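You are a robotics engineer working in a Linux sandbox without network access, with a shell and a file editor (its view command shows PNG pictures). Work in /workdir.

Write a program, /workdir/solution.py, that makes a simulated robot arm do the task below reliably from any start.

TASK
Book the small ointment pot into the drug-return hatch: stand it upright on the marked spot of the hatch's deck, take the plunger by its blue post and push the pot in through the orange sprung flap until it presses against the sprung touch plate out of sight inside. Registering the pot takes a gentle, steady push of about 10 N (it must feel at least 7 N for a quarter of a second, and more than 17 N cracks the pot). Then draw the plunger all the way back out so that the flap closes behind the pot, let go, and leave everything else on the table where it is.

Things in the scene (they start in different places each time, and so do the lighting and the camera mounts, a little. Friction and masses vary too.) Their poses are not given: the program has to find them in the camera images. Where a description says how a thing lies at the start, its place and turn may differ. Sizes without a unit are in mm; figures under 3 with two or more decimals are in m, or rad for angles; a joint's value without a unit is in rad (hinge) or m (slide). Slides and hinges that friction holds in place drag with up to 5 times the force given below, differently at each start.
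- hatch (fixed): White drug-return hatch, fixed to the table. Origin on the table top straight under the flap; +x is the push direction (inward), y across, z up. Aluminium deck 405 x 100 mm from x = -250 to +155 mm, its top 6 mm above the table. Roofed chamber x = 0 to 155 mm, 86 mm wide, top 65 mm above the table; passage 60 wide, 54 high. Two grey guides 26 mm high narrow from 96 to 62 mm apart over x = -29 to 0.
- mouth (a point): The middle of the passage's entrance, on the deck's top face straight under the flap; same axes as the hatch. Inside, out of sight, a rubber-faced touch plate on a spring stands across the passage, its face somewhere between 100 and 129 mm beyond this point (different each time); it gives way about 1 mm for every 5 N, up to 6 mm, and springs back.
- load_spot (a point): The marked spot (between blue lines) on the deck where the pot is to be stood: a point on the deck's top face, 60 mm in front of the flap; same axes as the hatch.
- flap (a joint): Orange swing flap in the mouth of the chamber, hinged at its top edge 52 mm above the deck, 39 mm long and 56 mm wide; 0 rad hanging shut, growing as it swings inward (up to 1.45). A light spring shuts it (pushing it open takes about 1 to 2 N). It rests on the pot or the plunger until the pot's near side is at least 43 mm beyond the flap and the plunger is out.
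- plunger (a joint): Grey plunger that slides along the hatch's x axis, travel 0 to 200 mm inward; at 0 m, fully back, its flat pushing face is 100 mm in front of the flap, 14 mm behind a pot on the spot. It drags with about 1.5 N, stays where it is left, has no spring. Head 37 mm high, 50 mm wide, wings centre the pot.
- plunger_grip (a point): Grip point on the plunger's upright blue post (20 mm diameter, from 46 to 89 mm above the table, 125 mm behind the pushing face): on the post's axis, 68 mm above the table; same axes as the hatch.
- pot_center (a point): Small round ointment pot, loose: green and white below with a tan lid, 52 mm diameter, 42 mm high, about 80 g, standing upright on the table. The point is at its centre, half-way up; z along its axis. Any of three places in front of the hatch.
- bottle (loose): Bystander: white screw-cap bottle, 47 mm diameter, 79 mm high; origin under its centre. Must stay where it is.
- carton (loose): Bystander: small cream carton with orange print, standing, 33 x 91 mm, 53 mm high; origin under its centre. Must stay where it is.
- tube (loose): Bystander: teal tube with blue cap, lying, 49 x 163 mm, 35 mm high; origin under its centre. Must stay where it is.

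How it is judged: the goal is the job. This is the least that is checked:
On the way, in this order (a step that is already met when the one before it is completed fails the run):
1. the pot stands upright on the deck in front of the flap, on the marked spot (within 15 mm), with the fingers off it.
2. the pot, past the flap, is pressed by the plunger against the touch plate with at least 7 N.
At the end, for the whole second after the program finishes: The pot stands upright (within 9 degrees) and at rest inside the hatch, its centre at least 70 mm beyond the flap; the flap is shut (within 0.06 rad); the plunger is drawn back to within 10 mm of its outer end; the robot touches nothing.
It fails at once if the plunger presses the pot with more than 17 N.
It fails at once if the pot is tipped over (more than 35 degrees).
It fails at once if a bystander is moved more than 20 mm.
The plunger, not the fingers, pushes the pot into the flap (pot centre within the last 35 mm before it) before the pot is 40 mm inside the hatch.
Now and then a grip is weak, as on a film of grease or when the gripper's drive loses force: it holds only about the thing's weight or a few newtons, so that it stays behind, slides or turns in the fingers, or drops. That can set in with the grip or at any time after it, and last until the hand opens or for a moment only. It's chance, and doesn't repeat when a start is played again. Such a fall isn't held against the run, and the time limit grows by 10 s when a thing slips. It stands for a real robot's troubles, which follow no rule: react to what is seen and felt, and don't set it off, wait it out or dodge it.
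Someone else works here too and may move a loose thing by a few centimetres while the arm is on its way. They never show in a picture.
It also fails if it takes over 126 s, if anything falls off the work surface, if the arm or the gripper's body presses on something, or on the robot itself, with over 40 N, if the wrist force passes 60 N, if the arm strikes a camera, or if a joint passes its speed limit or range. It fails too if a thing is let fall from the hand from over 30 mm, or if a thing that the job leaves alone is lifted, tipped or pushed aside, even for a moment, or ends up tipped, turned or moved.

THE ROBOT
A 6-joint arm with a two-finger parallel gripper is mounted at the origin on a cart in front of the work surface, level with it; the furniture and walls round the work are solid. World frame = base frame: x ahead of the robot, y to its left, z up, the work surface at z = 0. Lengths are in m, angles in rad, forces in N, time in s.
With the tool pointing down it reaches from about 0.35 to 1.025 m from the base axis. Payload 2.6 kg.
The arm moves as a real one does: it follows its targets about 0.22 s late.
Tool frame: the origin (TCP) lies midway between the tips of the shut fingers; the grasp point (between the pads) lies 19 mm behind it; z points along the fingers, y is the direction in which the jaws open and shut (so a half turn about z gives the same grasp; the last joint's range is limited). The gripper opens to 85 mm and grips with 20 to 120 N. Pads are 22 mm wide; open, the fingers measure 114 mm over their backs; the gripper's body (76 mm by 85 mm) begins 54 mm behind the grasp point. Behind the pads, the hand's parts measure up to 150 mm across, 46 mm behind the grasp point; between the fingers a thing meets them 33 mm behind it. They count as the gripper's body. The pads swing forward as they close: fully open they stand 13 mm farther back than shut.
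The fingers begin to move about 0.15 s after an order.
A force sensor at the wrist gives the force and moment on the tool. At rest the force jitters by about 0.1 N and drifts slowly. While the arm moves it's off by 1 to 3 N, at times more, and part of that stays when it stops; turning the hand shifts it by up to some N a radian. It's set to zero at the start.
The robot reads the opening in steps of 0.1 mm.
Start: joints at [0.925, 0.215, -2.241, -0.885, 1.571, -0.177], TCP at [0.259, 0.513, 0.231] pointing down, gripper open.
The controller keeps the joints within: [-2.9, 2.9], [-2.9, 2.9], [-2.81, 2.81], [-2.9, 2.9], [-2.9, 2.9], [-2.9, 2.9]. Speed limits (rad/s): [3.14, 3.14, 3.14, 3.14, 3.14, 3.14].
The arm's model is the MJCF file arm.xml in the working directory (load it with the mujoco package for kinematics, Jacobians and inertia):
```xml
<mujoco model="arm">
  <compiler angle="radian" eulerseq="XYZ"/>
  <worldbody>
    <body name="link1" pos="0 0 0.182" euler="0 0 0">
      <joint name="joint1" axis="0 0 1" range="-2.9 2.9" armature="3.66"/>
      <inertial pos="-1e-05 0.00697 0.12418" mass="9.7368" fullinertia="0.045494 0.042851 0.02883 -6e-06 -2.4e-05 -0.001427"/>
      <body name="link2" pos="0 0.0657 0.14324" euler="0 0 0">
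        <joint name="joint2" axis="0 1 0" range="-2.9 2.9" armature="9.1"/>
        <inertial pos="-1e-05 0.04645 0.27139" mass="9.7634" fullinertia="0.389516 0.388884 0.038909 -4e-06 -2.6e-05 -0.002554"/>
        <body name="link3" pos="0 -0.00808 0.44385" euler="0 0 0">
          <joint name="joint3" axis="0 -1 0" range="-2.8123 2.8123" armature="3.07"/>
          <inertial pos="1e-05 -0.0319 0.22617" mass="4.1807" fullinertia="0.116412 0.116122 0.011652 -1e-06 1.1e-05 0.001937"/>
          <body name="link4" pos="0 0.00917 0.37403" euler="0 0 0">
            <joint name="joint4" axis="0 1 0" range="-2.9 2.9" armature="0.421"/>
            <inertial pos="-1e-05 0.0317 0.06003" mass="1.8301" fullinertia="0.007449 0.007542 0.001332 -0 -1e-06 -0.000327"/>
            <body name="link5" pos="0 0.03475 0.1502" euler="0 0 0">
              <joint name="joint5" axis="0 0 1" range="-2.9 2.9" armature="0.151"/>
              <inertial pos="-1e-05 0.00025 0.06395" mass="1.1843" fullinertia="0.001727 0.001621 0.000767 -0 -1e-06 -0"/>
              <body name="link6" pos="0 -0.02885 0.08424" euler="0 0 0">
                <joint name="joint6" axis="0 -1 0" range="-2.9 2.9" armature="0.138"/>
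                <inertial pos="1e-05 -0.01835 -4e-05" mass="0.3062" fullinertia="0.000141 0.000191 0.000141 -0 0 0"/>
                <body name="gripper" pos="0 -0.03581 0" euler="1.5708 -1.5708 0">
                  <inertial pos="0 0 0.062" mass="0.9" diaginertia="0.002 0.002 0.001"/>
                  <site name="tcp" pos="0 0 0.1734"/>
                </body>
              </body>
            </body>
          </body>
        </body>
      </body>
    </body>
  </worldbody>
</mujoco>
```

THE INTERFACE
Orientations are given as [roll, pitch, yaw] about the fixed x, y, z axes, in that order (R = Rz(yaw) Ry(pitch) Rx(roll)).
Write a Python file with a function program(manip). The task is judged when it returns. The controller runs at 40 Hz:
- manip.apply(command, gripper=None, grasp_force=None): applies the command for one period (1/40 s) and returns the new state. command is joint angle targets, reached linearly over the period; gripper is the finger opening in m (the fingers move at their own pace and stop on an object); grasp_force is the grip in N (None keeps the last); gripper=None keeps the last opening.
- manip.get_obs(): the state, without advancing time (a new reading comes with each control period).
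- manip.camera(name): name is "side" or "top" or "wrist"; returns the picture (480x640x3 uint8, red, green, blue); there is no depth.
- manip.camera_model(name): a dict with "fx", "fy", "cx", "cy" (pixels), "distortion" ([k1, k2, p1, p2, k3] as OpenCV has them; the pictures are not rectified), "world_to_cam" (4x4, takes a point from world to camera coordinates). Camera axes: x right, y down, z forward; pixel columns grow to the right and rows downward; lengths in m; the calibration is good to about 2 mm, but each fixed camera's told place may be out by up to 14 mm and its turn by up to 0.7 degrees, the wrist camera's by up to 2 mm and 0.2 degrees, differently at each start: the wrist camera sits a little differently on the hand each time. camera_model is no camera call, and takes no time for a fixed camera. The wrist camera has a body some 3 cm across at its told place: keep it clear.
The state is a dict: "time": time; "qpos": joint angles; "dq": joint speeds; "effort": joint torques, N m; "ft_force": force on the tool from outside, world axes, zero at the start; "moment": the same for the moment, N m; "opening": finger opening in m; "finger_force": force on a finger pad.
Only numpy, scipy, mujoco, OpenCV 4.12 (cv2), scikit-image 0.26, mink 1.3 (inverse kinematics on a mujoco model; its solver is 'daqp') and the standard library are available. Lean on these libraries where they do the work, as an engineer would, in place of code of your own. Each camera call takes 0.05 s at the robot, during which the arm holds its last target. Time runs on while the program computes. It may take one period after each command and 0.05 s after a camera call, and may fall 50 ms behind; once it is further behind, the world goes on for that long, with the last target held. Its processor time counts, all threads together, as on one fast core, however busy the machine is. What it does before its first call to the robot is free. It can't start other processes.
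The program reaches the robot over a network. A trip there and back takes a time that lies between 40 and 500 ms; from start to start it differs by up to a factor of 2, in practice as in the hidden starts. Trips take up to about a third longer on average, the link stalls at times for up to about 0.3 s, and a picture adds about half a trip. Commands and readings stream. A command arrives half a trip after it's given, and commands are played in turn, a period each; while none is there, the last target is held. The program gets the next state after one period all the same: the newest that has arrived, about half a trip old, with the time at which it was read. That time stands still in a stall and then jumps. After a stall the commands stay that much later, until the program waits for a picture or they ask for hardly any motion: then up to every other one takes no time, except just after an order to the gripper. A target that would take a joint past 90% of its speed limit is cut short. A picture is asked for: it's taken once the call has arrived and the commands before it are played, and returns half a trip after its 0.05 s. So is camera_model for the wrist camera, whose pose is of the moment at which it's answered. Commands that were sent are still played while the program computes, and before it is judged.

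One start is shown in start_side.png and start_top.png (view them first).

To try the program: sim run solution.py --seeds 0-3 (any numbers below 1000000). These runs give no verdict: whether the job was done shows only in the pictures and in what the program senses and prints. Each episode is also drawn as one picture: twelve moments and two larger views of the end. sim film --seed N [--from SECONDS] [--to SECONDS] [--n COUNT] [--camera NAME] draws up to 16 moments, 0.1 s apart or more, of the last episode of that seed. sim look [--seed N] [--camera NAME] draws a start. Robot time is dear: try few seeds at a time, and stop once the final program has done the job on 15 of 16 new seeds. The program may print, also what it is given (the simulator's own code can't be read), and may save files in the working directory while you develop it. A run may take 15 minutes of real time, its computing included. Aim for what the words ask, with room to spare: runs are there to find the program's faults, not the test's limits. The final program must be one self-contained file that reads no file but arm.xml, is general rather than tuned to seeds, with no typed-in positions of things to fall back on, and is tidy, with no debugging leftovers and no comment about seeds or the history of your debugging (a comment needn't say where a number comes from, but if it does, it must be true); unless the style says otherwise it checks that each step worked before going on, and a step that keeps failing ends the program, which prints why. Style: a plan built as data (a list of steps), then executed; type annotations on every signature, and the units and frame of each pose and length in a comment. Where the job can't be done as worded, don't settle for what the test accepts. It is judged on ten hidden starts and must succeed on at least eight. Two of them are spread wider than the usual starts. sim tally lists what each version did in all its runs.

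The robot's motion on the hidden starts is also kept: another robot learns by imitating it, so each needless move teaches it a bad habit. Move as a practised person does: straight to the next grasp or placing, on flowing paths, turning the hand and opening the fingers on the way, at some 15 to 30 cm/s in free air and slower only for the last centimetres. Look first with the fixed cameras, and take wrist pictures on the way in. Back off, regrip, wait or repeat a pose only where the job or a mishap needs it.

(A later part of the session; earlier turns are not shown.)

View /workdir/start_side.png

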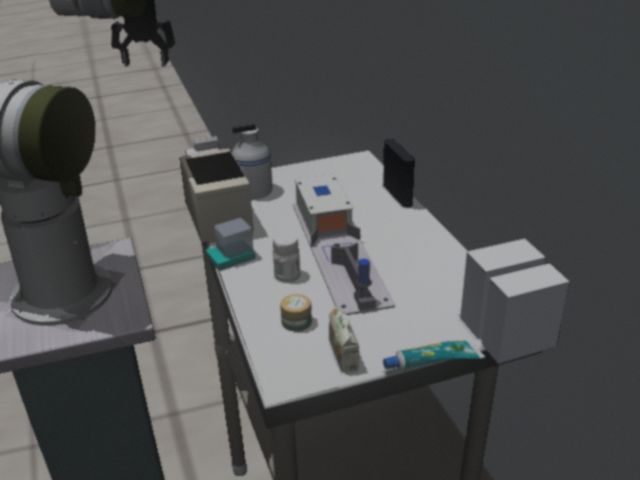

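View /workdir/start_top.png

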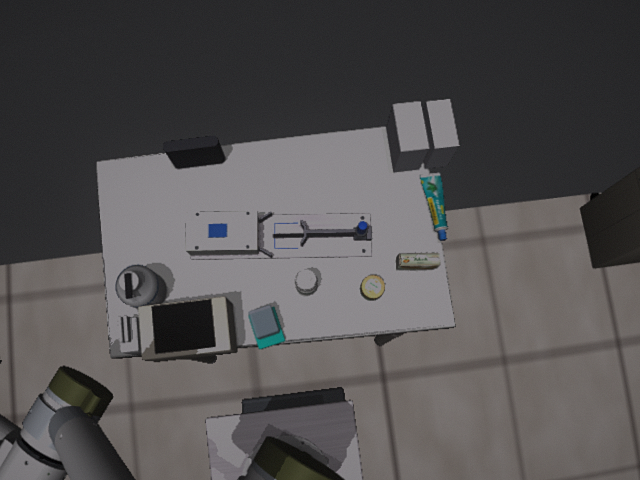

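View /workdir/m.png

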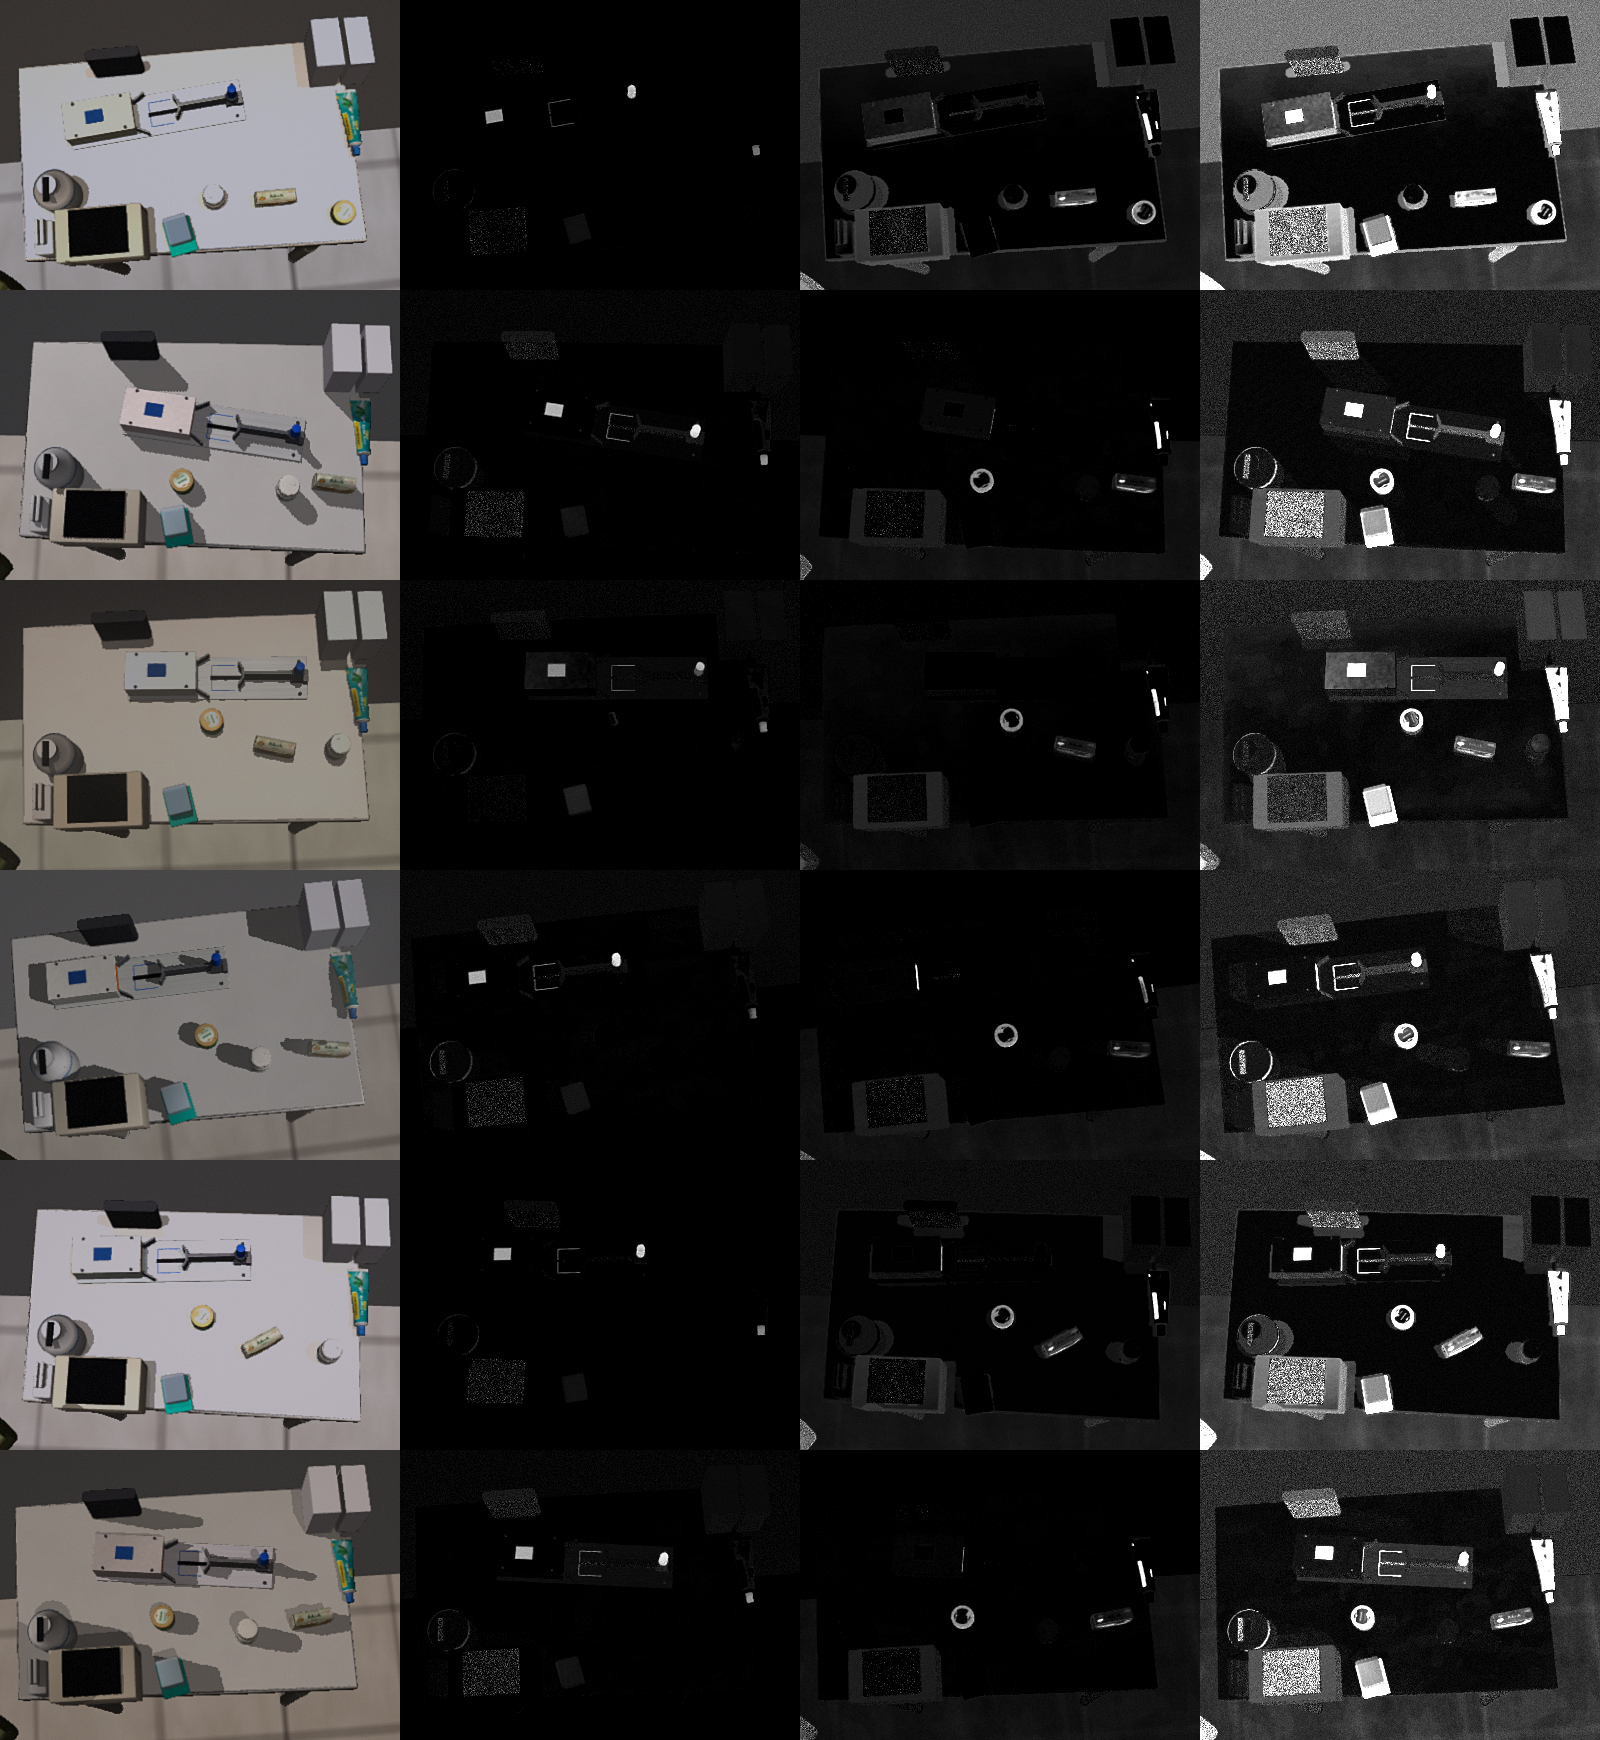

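```bash
cd /workdir; cat > base.py <<'E'
from __future__ import annotations
import cv2, mink, mujoco, numpy as np
from scipy.spatial.transform import Rotation
DT=1/40
def rot2(a): return np.array([[np.cos(a),-np.sin(a)],[np.sin(a),np.cos(a)]])
class View:
    def __init__(s,img,m,w2c=None):
        s.img=img; s.K=np.array([[m['fx'],0,m['cx']],[0,m['fy'],m['cy']],[0,0,1]]); s.dist=np.asarray(m['distortion'],float)
        s.w2c=np.asarray(m['world_to_cam']) if w2c is None else w2c
        s.eye=np.linalg.inv(s.w2c)[:3,3]
        L=np.log(img.astype(np.float32)+10); L-=np.median(L[img.mean(2)>np.percentile(img.mean(2),70)],0)
        r,g,b=cv2.split(L); s.blue=b-np.maximum(r,g); s.tan=np.minimum(r-b,3*(r-g))
    def ground(s,px,z):
        n=cv2.undistortPoints(np.asarray(px,float).reshape(-1,1,2),s.K,s.dist).reshape(-1,2)
        d=np.c_[n,np.ones(len(n))]@s.w2c[:3,:3]
        return (s.eye+d*((z-s.eye[2])/d[:,2:]))[:,:2]
    def flat(s,im,c,z,half,res,yaw=0):
        n=int(half/res); A=np.zeros((4,3)); A[:2,:2]=rot2(yaw)*res; A[:2,2]=c-A[:2,:2]@[n,n]; A[2:,2]=z,1
        mx,my=cv2.initUndistortRectifyMap(s.K,s.dist,np.linalg.inv(s.w2c[:3]@A),np.eye(3),(2*n+1,2*n+1),cv2.CV_32FC1)
        return cv2.remap(im,mx,my,cv2.INTER_LINEAR),A[:2]
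def coarse(v):
    n,lab,st,cen=cv2.connectedComponentsWithStats((cv2.GaussianBlur(v.blue,(0,0),1)>.4).astype(np.uint8))
    ids=[i for i in range(1,n) if st[i,4]>30]
    li=max(ids,key=lambda i:st[i,4]); L=v.ground(cen[li],.065)[0]
    P=min((v.ground(cen[i],.072)[0] for i in ids),key=lambda p:abs(np.linalg.norm(p-L)-.32))
    f,A=v.flat(np.clip(v.tan,0,.5),np.array([.55,0]),.042,.5,.002)
    y,x=np.mgrid[-17:18,-17:18]*2.; r=np.hypot(x,y); t=((r>19)&(r<26)).astype(np.float32); t=t/t.sum()-(r>28)/(r>28).sum()
    s=cv2.filter2D(f,-1,t.astype(np.float32)); _,mx,_,loc=cv2.minMaxLoc(s)
    return L,P,A@[*loc,1],mx
class Kin:
    def __init__(s):
        s.m=mujoco.MjModel.from_xml_path('arm.xml'); s.c=mink.Configuration(s.m); s.f=mink.Configuration(s.m)
        s.t=mink.FrameTask('tcp','site',1.,1.)
    def fk(s,q):
        s.f.update(q); return s.f.get_transform_frame_to_world('tcp','site').as_matrix()
    def ik(s,q,p):
        s.c.update(q); R=Rotation.from_euler('xyz',[np.pi,0,p[3]]).as_matrix()
        s.t.set_target(mink.SE3.from_rotation_and_translation(mink.SO3.from_matrix(R),p[:3]))
        for _ in range(2): s.c.integrate_inplace(mink.solve_ik(s.c,[s.t],1.,'daqp',1e-9),1.)
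        return s.c.q.copy()
E
cat > t3.py <<'E'
from base import *
import glob,pickle,time
for f in sorted(glob.glob('data/cap*')):
    d=pickle.load(open(f,'rb')); t=time.time(); v=View(d['top'],d['top_m']); L,P,pot,s=coarse(v)
    print(np.round(L,3),np.round(P,3),round(np.linalg.norm(L-P),4),np.degrees(np.arctan2(*(L-P)[::-1])).round(1),pot.round(3),round(s,2),time.time()-t)
k=Kin();q=d['obs']['qpos'];t=time.time();print(k.ik(q,np.array([.26,.51,.23,1.1])),time.time()-t)
E
python t3.py
cat base.py > ex.py; cat >> ex.py <<'E'
import pickle,time
def program(manip):
    k=Kin(); log=[]; pics=[]
    top=manip.camera('top'); tm=manip.camera_model('top'); v=View(top,tm); L,P,pot,_=coarse(v)
    yaw=np.arctan2(*(L-P)[::-1]); u=(L-P)/np.linalg.norm(L-P)
    q=manip.get_obs()['qpos']; T=k.fk(q); cur=np.r_[T[:3,3],np.arctan2(T[1,0],T[0,0])]
    def go(ps,sp=.27):
        nonlocal q,cur
        S=[cur]
        for p in ps:
            n=int(np.linalg.norm((p-S[-1])[:3])/sp/DT)+1; S+=list(np.linspace(S[-1],p,n+1)[1:])
        w=np.hanning(20);w/=w.sum(); S=np.pad(S,((19,19),(0,0)),'edge'); S=np.stack([np.convolve(S[:,i],w,'valid') for i in range(4)],1)
        for p in list(S)+[S[-1]]*30:
            q=k.ik(q,p); log.append((p,q,manip.apply(q)))
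        cur=S[-1]
        im=manip.camera('wrist'); o=manip.get_obs(); pics.append((im,manip.camera_model('wrist'),o))
    go([np.r_[(cur[:2]*.25+pot*.75),.23,1.4],np.r_[pot,.13,yaw]])
    go([np.r_[P+u*.165,.11,yaw]])
    go([np.r_[P+u*.055,.12,yaw]])
    pickle.dump(dict(log=log,pics=pics,top=top,top_m=tm),open('data/ex_%d.pkl'%time.time_ns(),'wb'))
E
sim run ex.py --seeds 0-2
```

```text
[0.625 0.175] [ 0.633 -0.135] 0.3101 91.4 [ 0.324 -0.302] 0.43 0.09884834289550781
[0.622 0.086] [ 0.573 -0.221] 0.3105 80.9 [ 0.492 -0.014] 0.45 0.07174968719482422
[0.636 0.117] [ 0.596 -0.193] 0.3126 82.6 [ 0.344 -0.278] 0.45 0.07571172714233398
[0.573 0.187] [ 0.612 -0.119] 0.3084 97.3 [ 0.472 -0.314] 0.44 0.07434606552124023
[0.597 0.116] [ 0.554 -0.188] 0.3071 82.1 [ 0.412 -0.176] 0.16 0.06432104110717773
[0.594 0.238] [ 0.571 -0.069] 0.3082 85.7 [ 0.34  -0.354] 0.17 0.07387495040893555
[0.547 0.117] [ 0.541 -0.195] 0.3116 88.8 [ 0.424 -0.274] 0.09 0.07170701026916504
[0.606 0.179] [ 0.581 -0.131] 0.3111 85.4 [ 0.434 -0.23 ] 0.34 0.07340455055236816
[ 0.92101557  0.2132223  -2.24897969 -0.89140632  1.57079271 -0.1789881 ] 0.0016636848449707031
seed 0: ran (10.83 s)
  peaks (forces smoothed over 0.04 s; joint_speed as a share of its limit): {'wrist_N': 1.03, 'joint_speed': 0.25}
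seed 1: ran (13.13 s)
  peaks (forces smoothed over 0.04 s; joint_speed as a share of its limit): {'wrist_N': 1.47, 'joint_speed': 0.27}
seed 2: ran (13.73 s)
  peaks (forces smoothed over 0.04 s; joint_speed as a share of its limit): {'wrist_N': 1.23, 'joint_speed': 0.34}; upsets: ['pot was moved 19 mm at 4.1 s']
seed 0 drawn, picture: /workdir/pics/film_11_0.png
seed 1 drawn, picture: /workdir/pics/film_11_1.png
seed 2 drawn, picture: /workdir/pics/film_11_2.png
3 run
```

```bash
cd /workdir; cat > t4.py <<'E'
from base import *
import glob,pickle
np.set_printoptions(precision=4,suppress=True,linewidth=160)
k=Kin(); o=[]
for f in sorted(glob.glob('data/ex*')):
    d=pickle.load(open(f,'rb')); o.append(np.hstack([p[0] for p in d['pics']]))
    for im,m,ob in d['pics']: print(np.linalg.inv(m['world_to_cam']@k.fk(ob['qpos']))[:3].ravel())
    log=d['log']
    for p,q,ob in log[::8][:22]: print(round(ob['time'],3),p,(k.fk(ob['qpos'])[:3,3]-p[:3])*1000,ob['ft_force'].round(2), ob['qpos']-q)
cv2.imwrite('m.png',np.vstack(o)[...,::-1])
ds=[pickle.load(open(f,'rb')) for f in sorted(glob.glob('data/cap*'))]
cv2.imwrite('m2.png',cv2.resize(np.vstack([np.hstack([d['top'][90:380,90:490] for d in ds[i:i+2]]) for i in (4,6)])[...,::-1],None,fx=2,fy=2))
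E
python t4.py
```

View /workdir/m.png

View /workdir/m2.png

View /workdir/pics/film_11_2.png

```text
[ 0.0015 -0.9606 -0.2781  0.0701  1.      0.0015  0.0002  0.0202  0.0003 -0.2781  0.9606 -0.1433]
[ 0.0014 -0.9606 -0.2781  0.07    1.      0.0014  0.0001  0.0202  0.0003 -0.2781  0.9606 -0.1433]
[ 0.0015 -0.9606 -0.2781  0.0701  1.      0.0015  0.0002  0.0201  0.0002 -0.2781  0.9606 -0.1433]
0.333 [0.2586 0.5124 0.2302 1.103 ] [0.0066 0.0009 0.0028] [-0.12 -0.05 -0.13] [-0.     -0.0004  0.004   0.009   0.      0.    ]
0.542 [0.2607 0.5076 0.2302 1.1066] [-2.0998  4.7679  0.0159] [-0.09 -0.17 -0.03] [0.0081 0.0057 0.0125 0.0114 0.     0.0117]
0.717 [0.2764 0.4722 0.2302 1.1332] [-17.8132  40.2067   0.0359] [-0.07 -0.17  0.06] [0.071  0.0499 0.0725 0.0272 0.     0.1013]
0.95 [0.2983 0.4229 0.2302 1.1703] [-38.4105  89.2356   1.7992] [-0.58  0.34  0.27] [0.1644 0.1054 0.1431 0.0355 0.0002 0.2291]
1.142 [0.3201 0.3736 0.2301 1.2074] [-52.4865 118.6998   0.4772] [-0.38  1.1  -0.21] [0.2361 0.1354 0.1692 0.0338 0.0001 0.3224]
1.325 [0.342  0.3242 0.2301 1.2445] [-56.9549 130.5136   0.9514] [-0.94  0.29 -0.19] [0.279  0.1348 0.1583 0.0228 0.     0.3755]
1.525 [0.3639 0.2749 0.2301 1.2817] [-57.1046 132.0022   1.418 ] [-0.85  0.54  0.26] [0.3017 0.1149 0.1264 0.0099 0.     0.4002]
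1.758 [0.3858 0.2255 0.2301 1.3188] [-53.3617 124.093    1.7322] [-0.38  0.17 -0.75] [ 0.2988  0.0784  0.082   0.0011 -0.0001  0.3917]
1.958 [0.4077 0.1762 0.23   1.3559] [-54.0357 125.7263   1.8957] [-0.05 -0.38 -0.23] [ 0.3093  0.0451  0.0474 -0.0008  0.      0.4031]
2.125 [0.4292 0.1277 0.227  1.3898] [-57.2517 133.5702   5.1162] [-1.22  0.41 -0.26] [0.3266 0.0007 0.0194 0.0145 0.     0.4238]
2.342 [0.4482 0.0847 0.2049 1.4031] [-52.3287 123.3065  27.5507] [-0.26  0.8  -0.32] [ 0.2924 -0.1138  0.014   0.122   0.      0.3628]
2.508 [0.4662 0.0442 0.1742 1.4071] [-52.3458 122.694   58.1097] [-1.33 -0.51 -1.1 ] [ 0.2778 -0.2536  0.0167  0.2647 -0.      0.322 ]
2.75 [0.4835 0.0051 0.1445 1.4109] [-43.0215 105.9372  79.7293] [-0.55  0.65 -0.04] [ 0.2225 -0.3414 -0.0028  0.3224 -0.      0.2393]
2.958 [ 0.4917 -0.0133  0.1305  1.4127] [-31.5691  80.3308  66.0117] [-1.05  0.29  0.26] [ 0.1595 -0.2834 -0.0264  0.2435 -0.      0.1684]
3.15 [ 0.492  -0.014   0.13    1.4127] [-17.5091  42.4147  35.658 ] [-0.78  0.2  -0.99] [ 0.0808 -0.1543 -0.0262  0.1218 -0.0001  0.0855]
3.35 [ 0.492  -0.014   0.13    1.4127] [-5.5404 11.8287 11.2138] [-0.76 -1.31 -0.38] [ 0.0216 -0.0479 -0.0108  0.0353 -0.0002  0.0248]
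3.55 [ 0.492  -0.014   0.13    1.4127] [-0.9484  2.1187  3.305 ] [-0.79 -0.05 -0.45] [ 0.0038 -0.012  -0.0029  0.0068 -0.      0.0047]
3.733 [ 0.492  -0.014   0.13    1.4127] [-0.0675  0.7441  1.3356] [-0.81  0.29 -0.5 ] [ 0.0015 -0.004  -0.0009  0.0014 -0.      0.0009]
4.7 [ 0.4923 -0.0141  0.1299  1.4127] [-0.3266  0.1275  0.0613] [-1.03  0.57 -0.08] [ 0.0001 -0.0005 -0.0009 -0.0003 -0.      0.0001]
4.858 [ 0.5097 -0.0213  0.1267  1.4127] [-17.6901   7.2745   3.3055] [-1.05  0.36 -0.27] [ 0.0059 -0.0274 -0.047  -0.0197 -0.      0.0059]
5.092 [ 0.5544 -0.0397  0.1183  1.4127] [-62.0567  25.5836  11.681 ] [-1.21  0.46 -0.25] [ 0.0189 -0.0947 -0.1681 -0.0736  0.      0.0188]
5.283 [ 0.5921 -0.0552  0.1113  1.4127] [-88.7275  36.9669  18.458 ] [-1.01  0.21  0.15] [ 0.0253 -0.137  -0.2485 -0.1176  0.      0.0248]
[ 0.0016 -0.9606 -0.2781  0.0701  1.      0.0016  0.0002  0.0201  0.0002 -0.2781  0.9606 -0.1433]
[ 0.0016 -0.9606 -0.2781  0.0701  1.      0.0016  0.0002  0.0201  0.0002 -0.2781  0.9606 -0.1433]
[ 0.0015 -0.9606 -0.2781  0.07    1.      0.0015  0.0002  0.0201  0.0002 -0.2781  0.9606 -0.1433]
0.358 [0.2586 0.5124 0.2302 1.103 ] [0.0036 0.0024 0.0027] [0.3  0.08 0.01] [-0.     -0.0004  0.004   0.009   0.     -0.    ]
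0.525 [0.2599 0.5073 0.2302 1.1054] [-1.2941  5.0415  0.0106] [ 0.21  0.12 -0.05] [0.0072 0.0068 0.0141 0.0119 0.     0.0097]
0.767 [0.2696 0.4698 0.2302 1.1234] [-10.9728  42.5239   0.0262] [0.11 0.19 0.07] [0.0642 0.0604 0.0862 0.0304 0.     0.0846]
0.958 [0.283  0.4178 0.2302 1.1483] [-23.5226  94.8333   1.9711] [-0.01  1.43  0.33] [0.1517 0.132  0.1753 0.041  0.0002 0.1959]
1.125 [0.2965 0.3656 0.2302 1.1733] [-33.9803 131.1146   0.5137] [-0.13  1.35 -0.34] [0.2308 0.1852 0.2231 0.0378 0.0002 0.2912]
1.35 [0.31   0.3134 0.2302 1.1983] [-34.7051 137.3516   0.9665] [-0.03  0.39  0.21] [0.2706 0.1913 0.2063 0.0144 0.     0.3356]
1.558 [0.3235 0.2612 0.2301 1.2234] [-34.0723 136.8475   1.5598] [-0.16  0.46  0.2 ] [ 0.3018  0.1825  0.1729 -0.0112  0.      0.3672]
1.75 [0.3369 0.209  0.2301 1.2484] [-34.5633 139.459    1.9213] [-0.08  0.25 -0.46] [ 0.338   0.1694  0.1406 -0.0315 -0.0001  0.405 ]
1.958 [0.3504 0.1568 0.2301 1.2734] [-32.913  139.7522   3.7737] [0.25 0.43 0.09] [ 0.3623  0.1383  0.1014 -0.0475  0.      0.4288]
2.158 [0.3639 0.1046 0.2301 1.2984] [-32.7225 139.9697   4.0367] [ 0.63  0.8  -0.6 ] [ 0.3785  0.0921  0.0625 -0.0415  0.      0.4451]
2.358 [0.3774 0.0524 0.2301 1.3234] [-32.6107 139.8753   4.1104] [0.2  0.41 0.5 ] [ 0.3804  0.0317  0.0233 -0.021  -0.      0.447 ]
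2.558 [0.3909 0.0002 0.23   1.3484] [-32.5376 139.7523   4.154 ] [ 0.37  1.2  -0.7 ] [ 0.3675 -0.0345 -0.0158  0.0054 -0.      0.4343]
2.75 [ 0.4043 -0.052   0.23    1.3734] [-33.0963 141.7984   4.1908] [0.75 0.3  0.88] [ 0.3479 -0.0959 -0.0551  0.0272  0.      0.4158]
2.967 [ 0.4176 -0.1034  0.2267  1.4047] [-36.5301 137.4331   5.1301] [-0.67  0.71 -0.64] [ 0.3014 -0.1601 -0.0944  0.0596 -0.      0.3737]
3.158 [ 0.4301 -0.1517  0.2086  1.464 ] [-35.8419 135.9832  23.7528] [ 1.03 -0.19 -0.04] [ 0.2635 -0.248  -0.103   0.1383 -0.      0.3713]
3.358 [ 0.4423 -0.1989  0.1857  1.5323] [-34.3706 131.4055  46.3833] [-0.55  0.68  0.11] [ 0.2215 -0.3255 -0.1098  0.2084 -0.      0.3708]
3.567 [ 0.4545 -0.2461  0.1629  1.6005] [-32.9402 127.4028  60.8292] [-0.15  0.3  -0.48] [ 0.1856 -0.3549 -0.1345  0.2119 -0.      0.3595]
3.758 [ 0.4663 -0.2918  0.1408  1.6665] [-33.063  127.7694  64.4667] [ 0.96  1.04 -0.62] [ 0.1619 -0.3438 -0.1755  0.1621 -0.      0.3436]
3.95 [ 0.4718 -0.3132  0.1304  1.6975] [-26.8171 103.8803  53.5123] [-0.53  0.49 -1.61] [ 0.1186 -0.2663 -0.1673  0.0945 -0.      0.2673]
4.15 [ 0.472  -0.314   0.13    1.6986] [-14.7853  57.4424  31.0888] [1.02 0.44 0.46] [ 0.0609 -0.1445 -0.1019  0.0393 -0.      0.143 ]
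4.35 [ 0.472  -0.314   0.13    1.6986] [-5.4283 18.4065 11.2477] [ 0.98  0.18 -0.02] [ 0.0175 -0.049  -0.0362  0.0114 -0.0001  0.0458]
4.558 [ 0.472  -0.314   0.13    1.6986] [-1.3467  3.3827  2.9863] [ 0.96  0.97 -0.  ] [ 0.0027 -0.0115 -0.008   0.0023 -0.      0.0082]
[ 0.0016 -0.9606 -0.2781  0.0701  1.      0.0016  0.0002  0.0201  0.0002 -0.2781  0.9606 -0.1433]
[ 0.0016 -0.9606 -0.2781  0.0701  1.      0.0016  0.0002  0.0202  0.0003 -0.2781  0.9606 -0.1433]
[ 0.0016 -0.9606 -0.2781  0.0701  1.      0.0015  0.0003  0.0201  0.0002 -0.2781  0.9606 -0.1433]
0.483 [0.2586 0.5124 0.2302 1.103 ] [ 0.0028 -0.0015  0.0005] [ 0.11 -0.24 -0.22] [-0.     -0.0004  0.004   0.009   0.     -0.    ]
0.675 [0.2592 0.5072 0.2302 1.1056] [-0.5547  5.139   0.0035] [ 0.01 -0.06 -0.15] [0.0063 0.0076 0.0152 0.0122 0.     0.0089]
0.875 [0.2633 0.469  0.2302 1.1247] [-4.6862 43.4046  0.0182] [ 0.31 -0.15 -0.17] [0.0562 0.0679 0.0959 0.0326 0.     0.078 ]
1.075 [0.269  0.4158 0.2302 1.1514] [-10.3913  96.631    0.0963] [-0.02 -0.6   0.06] [ 0.1355  0.1544  0.1999  0.0498 -0.      0.1839]
1.275 [0.2748 0.3625 0.2302 1.1781] [-15.4946 146.0722   1.5278] [-0.33  0.54  0.53] [0.2234 0.2371 0.282  0.0429 0.0002 0.2939]
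1.425 [0.2806 0.3092 0.2302 1.2048] [-19.1951 176.7895   0.4779] [ 0.13 -0.26 -0.85] [0.304  0.3006 0.3161 0.0156 0.0001 0.3905]
1.683 [0.2863 0.2559 0.2301 1.2315] [-17.6146 170.3489   1.4772] [ 0.19 -0.87 -0.54] [ 0.3437  0.3055  0.2656 -0.0411 -0.0001  0.4286]
1.858 [0.2921 0.2027 0.2301 1.2582] [-18.4764 180.9941   1.922 ] [ 0.19 -0.11 -0.32] [ 0.4172  0.3375  0.2401 -0.0995  0.      0.5073]
2.067 [0.2978 0.1494 0.2301 1.2849] [-16.621  180.8725   4.1378] [ 0.7  -0.35 -0.24] [ 0.4739  0.3367  0.1872 -0.16    0.      0.5635]
2.275 [0.3036 0.0961 0.2301 1.3116] [-16.177  178.5      4.3492] [ 0.51 -0.19 -0.05] [ 0.5223  0.3042  0.1315 -0.1841 -0.      0.6107]
2.483 [0.3093 0.0428 0.2301 1.3383] [-15.7746 176.0353   4.4413] [-0.05 -0.    0.07] [ 0.5533  0.2277  0.0795 -0.1606 -0.      0.6404]
2.683 [ 0.3151 -0.0105  0.23    1.365 ] [-15.6234 175.8498   4.4256] [-0.61 -0.03 -0.03] [ 0.5643  0.1117  0.0355 -0.0897 -0.      0.6513]
2.892 [ 0.3208 -0.0634  0.2286  1.3907] [-15.1597 173.1579   5.7925] [-0.86  0.44 -0.45] [ 0.5376 -0.0381 -0.0018  0.0216 -0.      0.6225]
3.083 [ 0.3262 -0.1133  0.2132  1.4068] [-14.877  171.811   21.1554] [ 0.34  0.1  -0.07] [ 0.4922 -0.2382 -0.0054  0.217  -0.      0.568 ]
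3.292 [ 0.3314 -0.1612  0.1891  1.4171] [-15.5513 164.6494  44.7717] [ 0.46 -0.2   0.14] [ 0.4154 -0.4594 -0.0042  0.4408  0.0001  0.4738]
3.458 [ 0.3366 -0.2091  0.1648  1.4272] [-18.2667 169.408   66.0838] [0.11 0.08 0.19] [ 0.3689 -0.6261 -0.0306  0.5853 -0.      0.4163]
3.642 [ 0.3416 -0.2554  0.1414  1.4369] [-16.7606 168.1415  83.2145] [-0.42 -0.49  0.79] [ 0.3132 -0.686  -0.0827  0.5891  0.      0.3521]
3.867 [ 0.3439 -0.2772  0.1304  1.4415] [-10.7488 132.7996  73.9466] [ 0.22 -0.31  0.95] [ 0.2179 -0.5347 -0.1149  0.4031  0.      0.2471]
4.083 [ 0.344  -0.278   0.13    1.4417] [-7.9068 83.6896 46.2499] [ 0.29 -0.74 -0.14] [ 0.1225 -0.3105 -0.1002  0.203   0.      0.1404]
4.283 [ 0.344  -0.278   0.13    1.4417] [-2.9916 37.0788 22.7012] [ 0.89  0.11 -0.03] [ 0.0506 -0.1328 -0.0528  0.0748 -0.0001  0.0593]
4.483 [ 0.344  -0.278   0.13    1.4417] [-0.795   8.6169  7.0855] [-0.34 -0.45 -0.2 ] [ 0.011  -0.0358 -0.0143  0.0181 -0.0001  0.0147]
4.675 [ 0.344  -0.278   0.13    1.4417] [0.0199 1.6766 2.6075] [ 0.15 -0.33  0.31] [ 0.0024 -0.0104 -0.0036  0.0036 -0.      0.0029]
```

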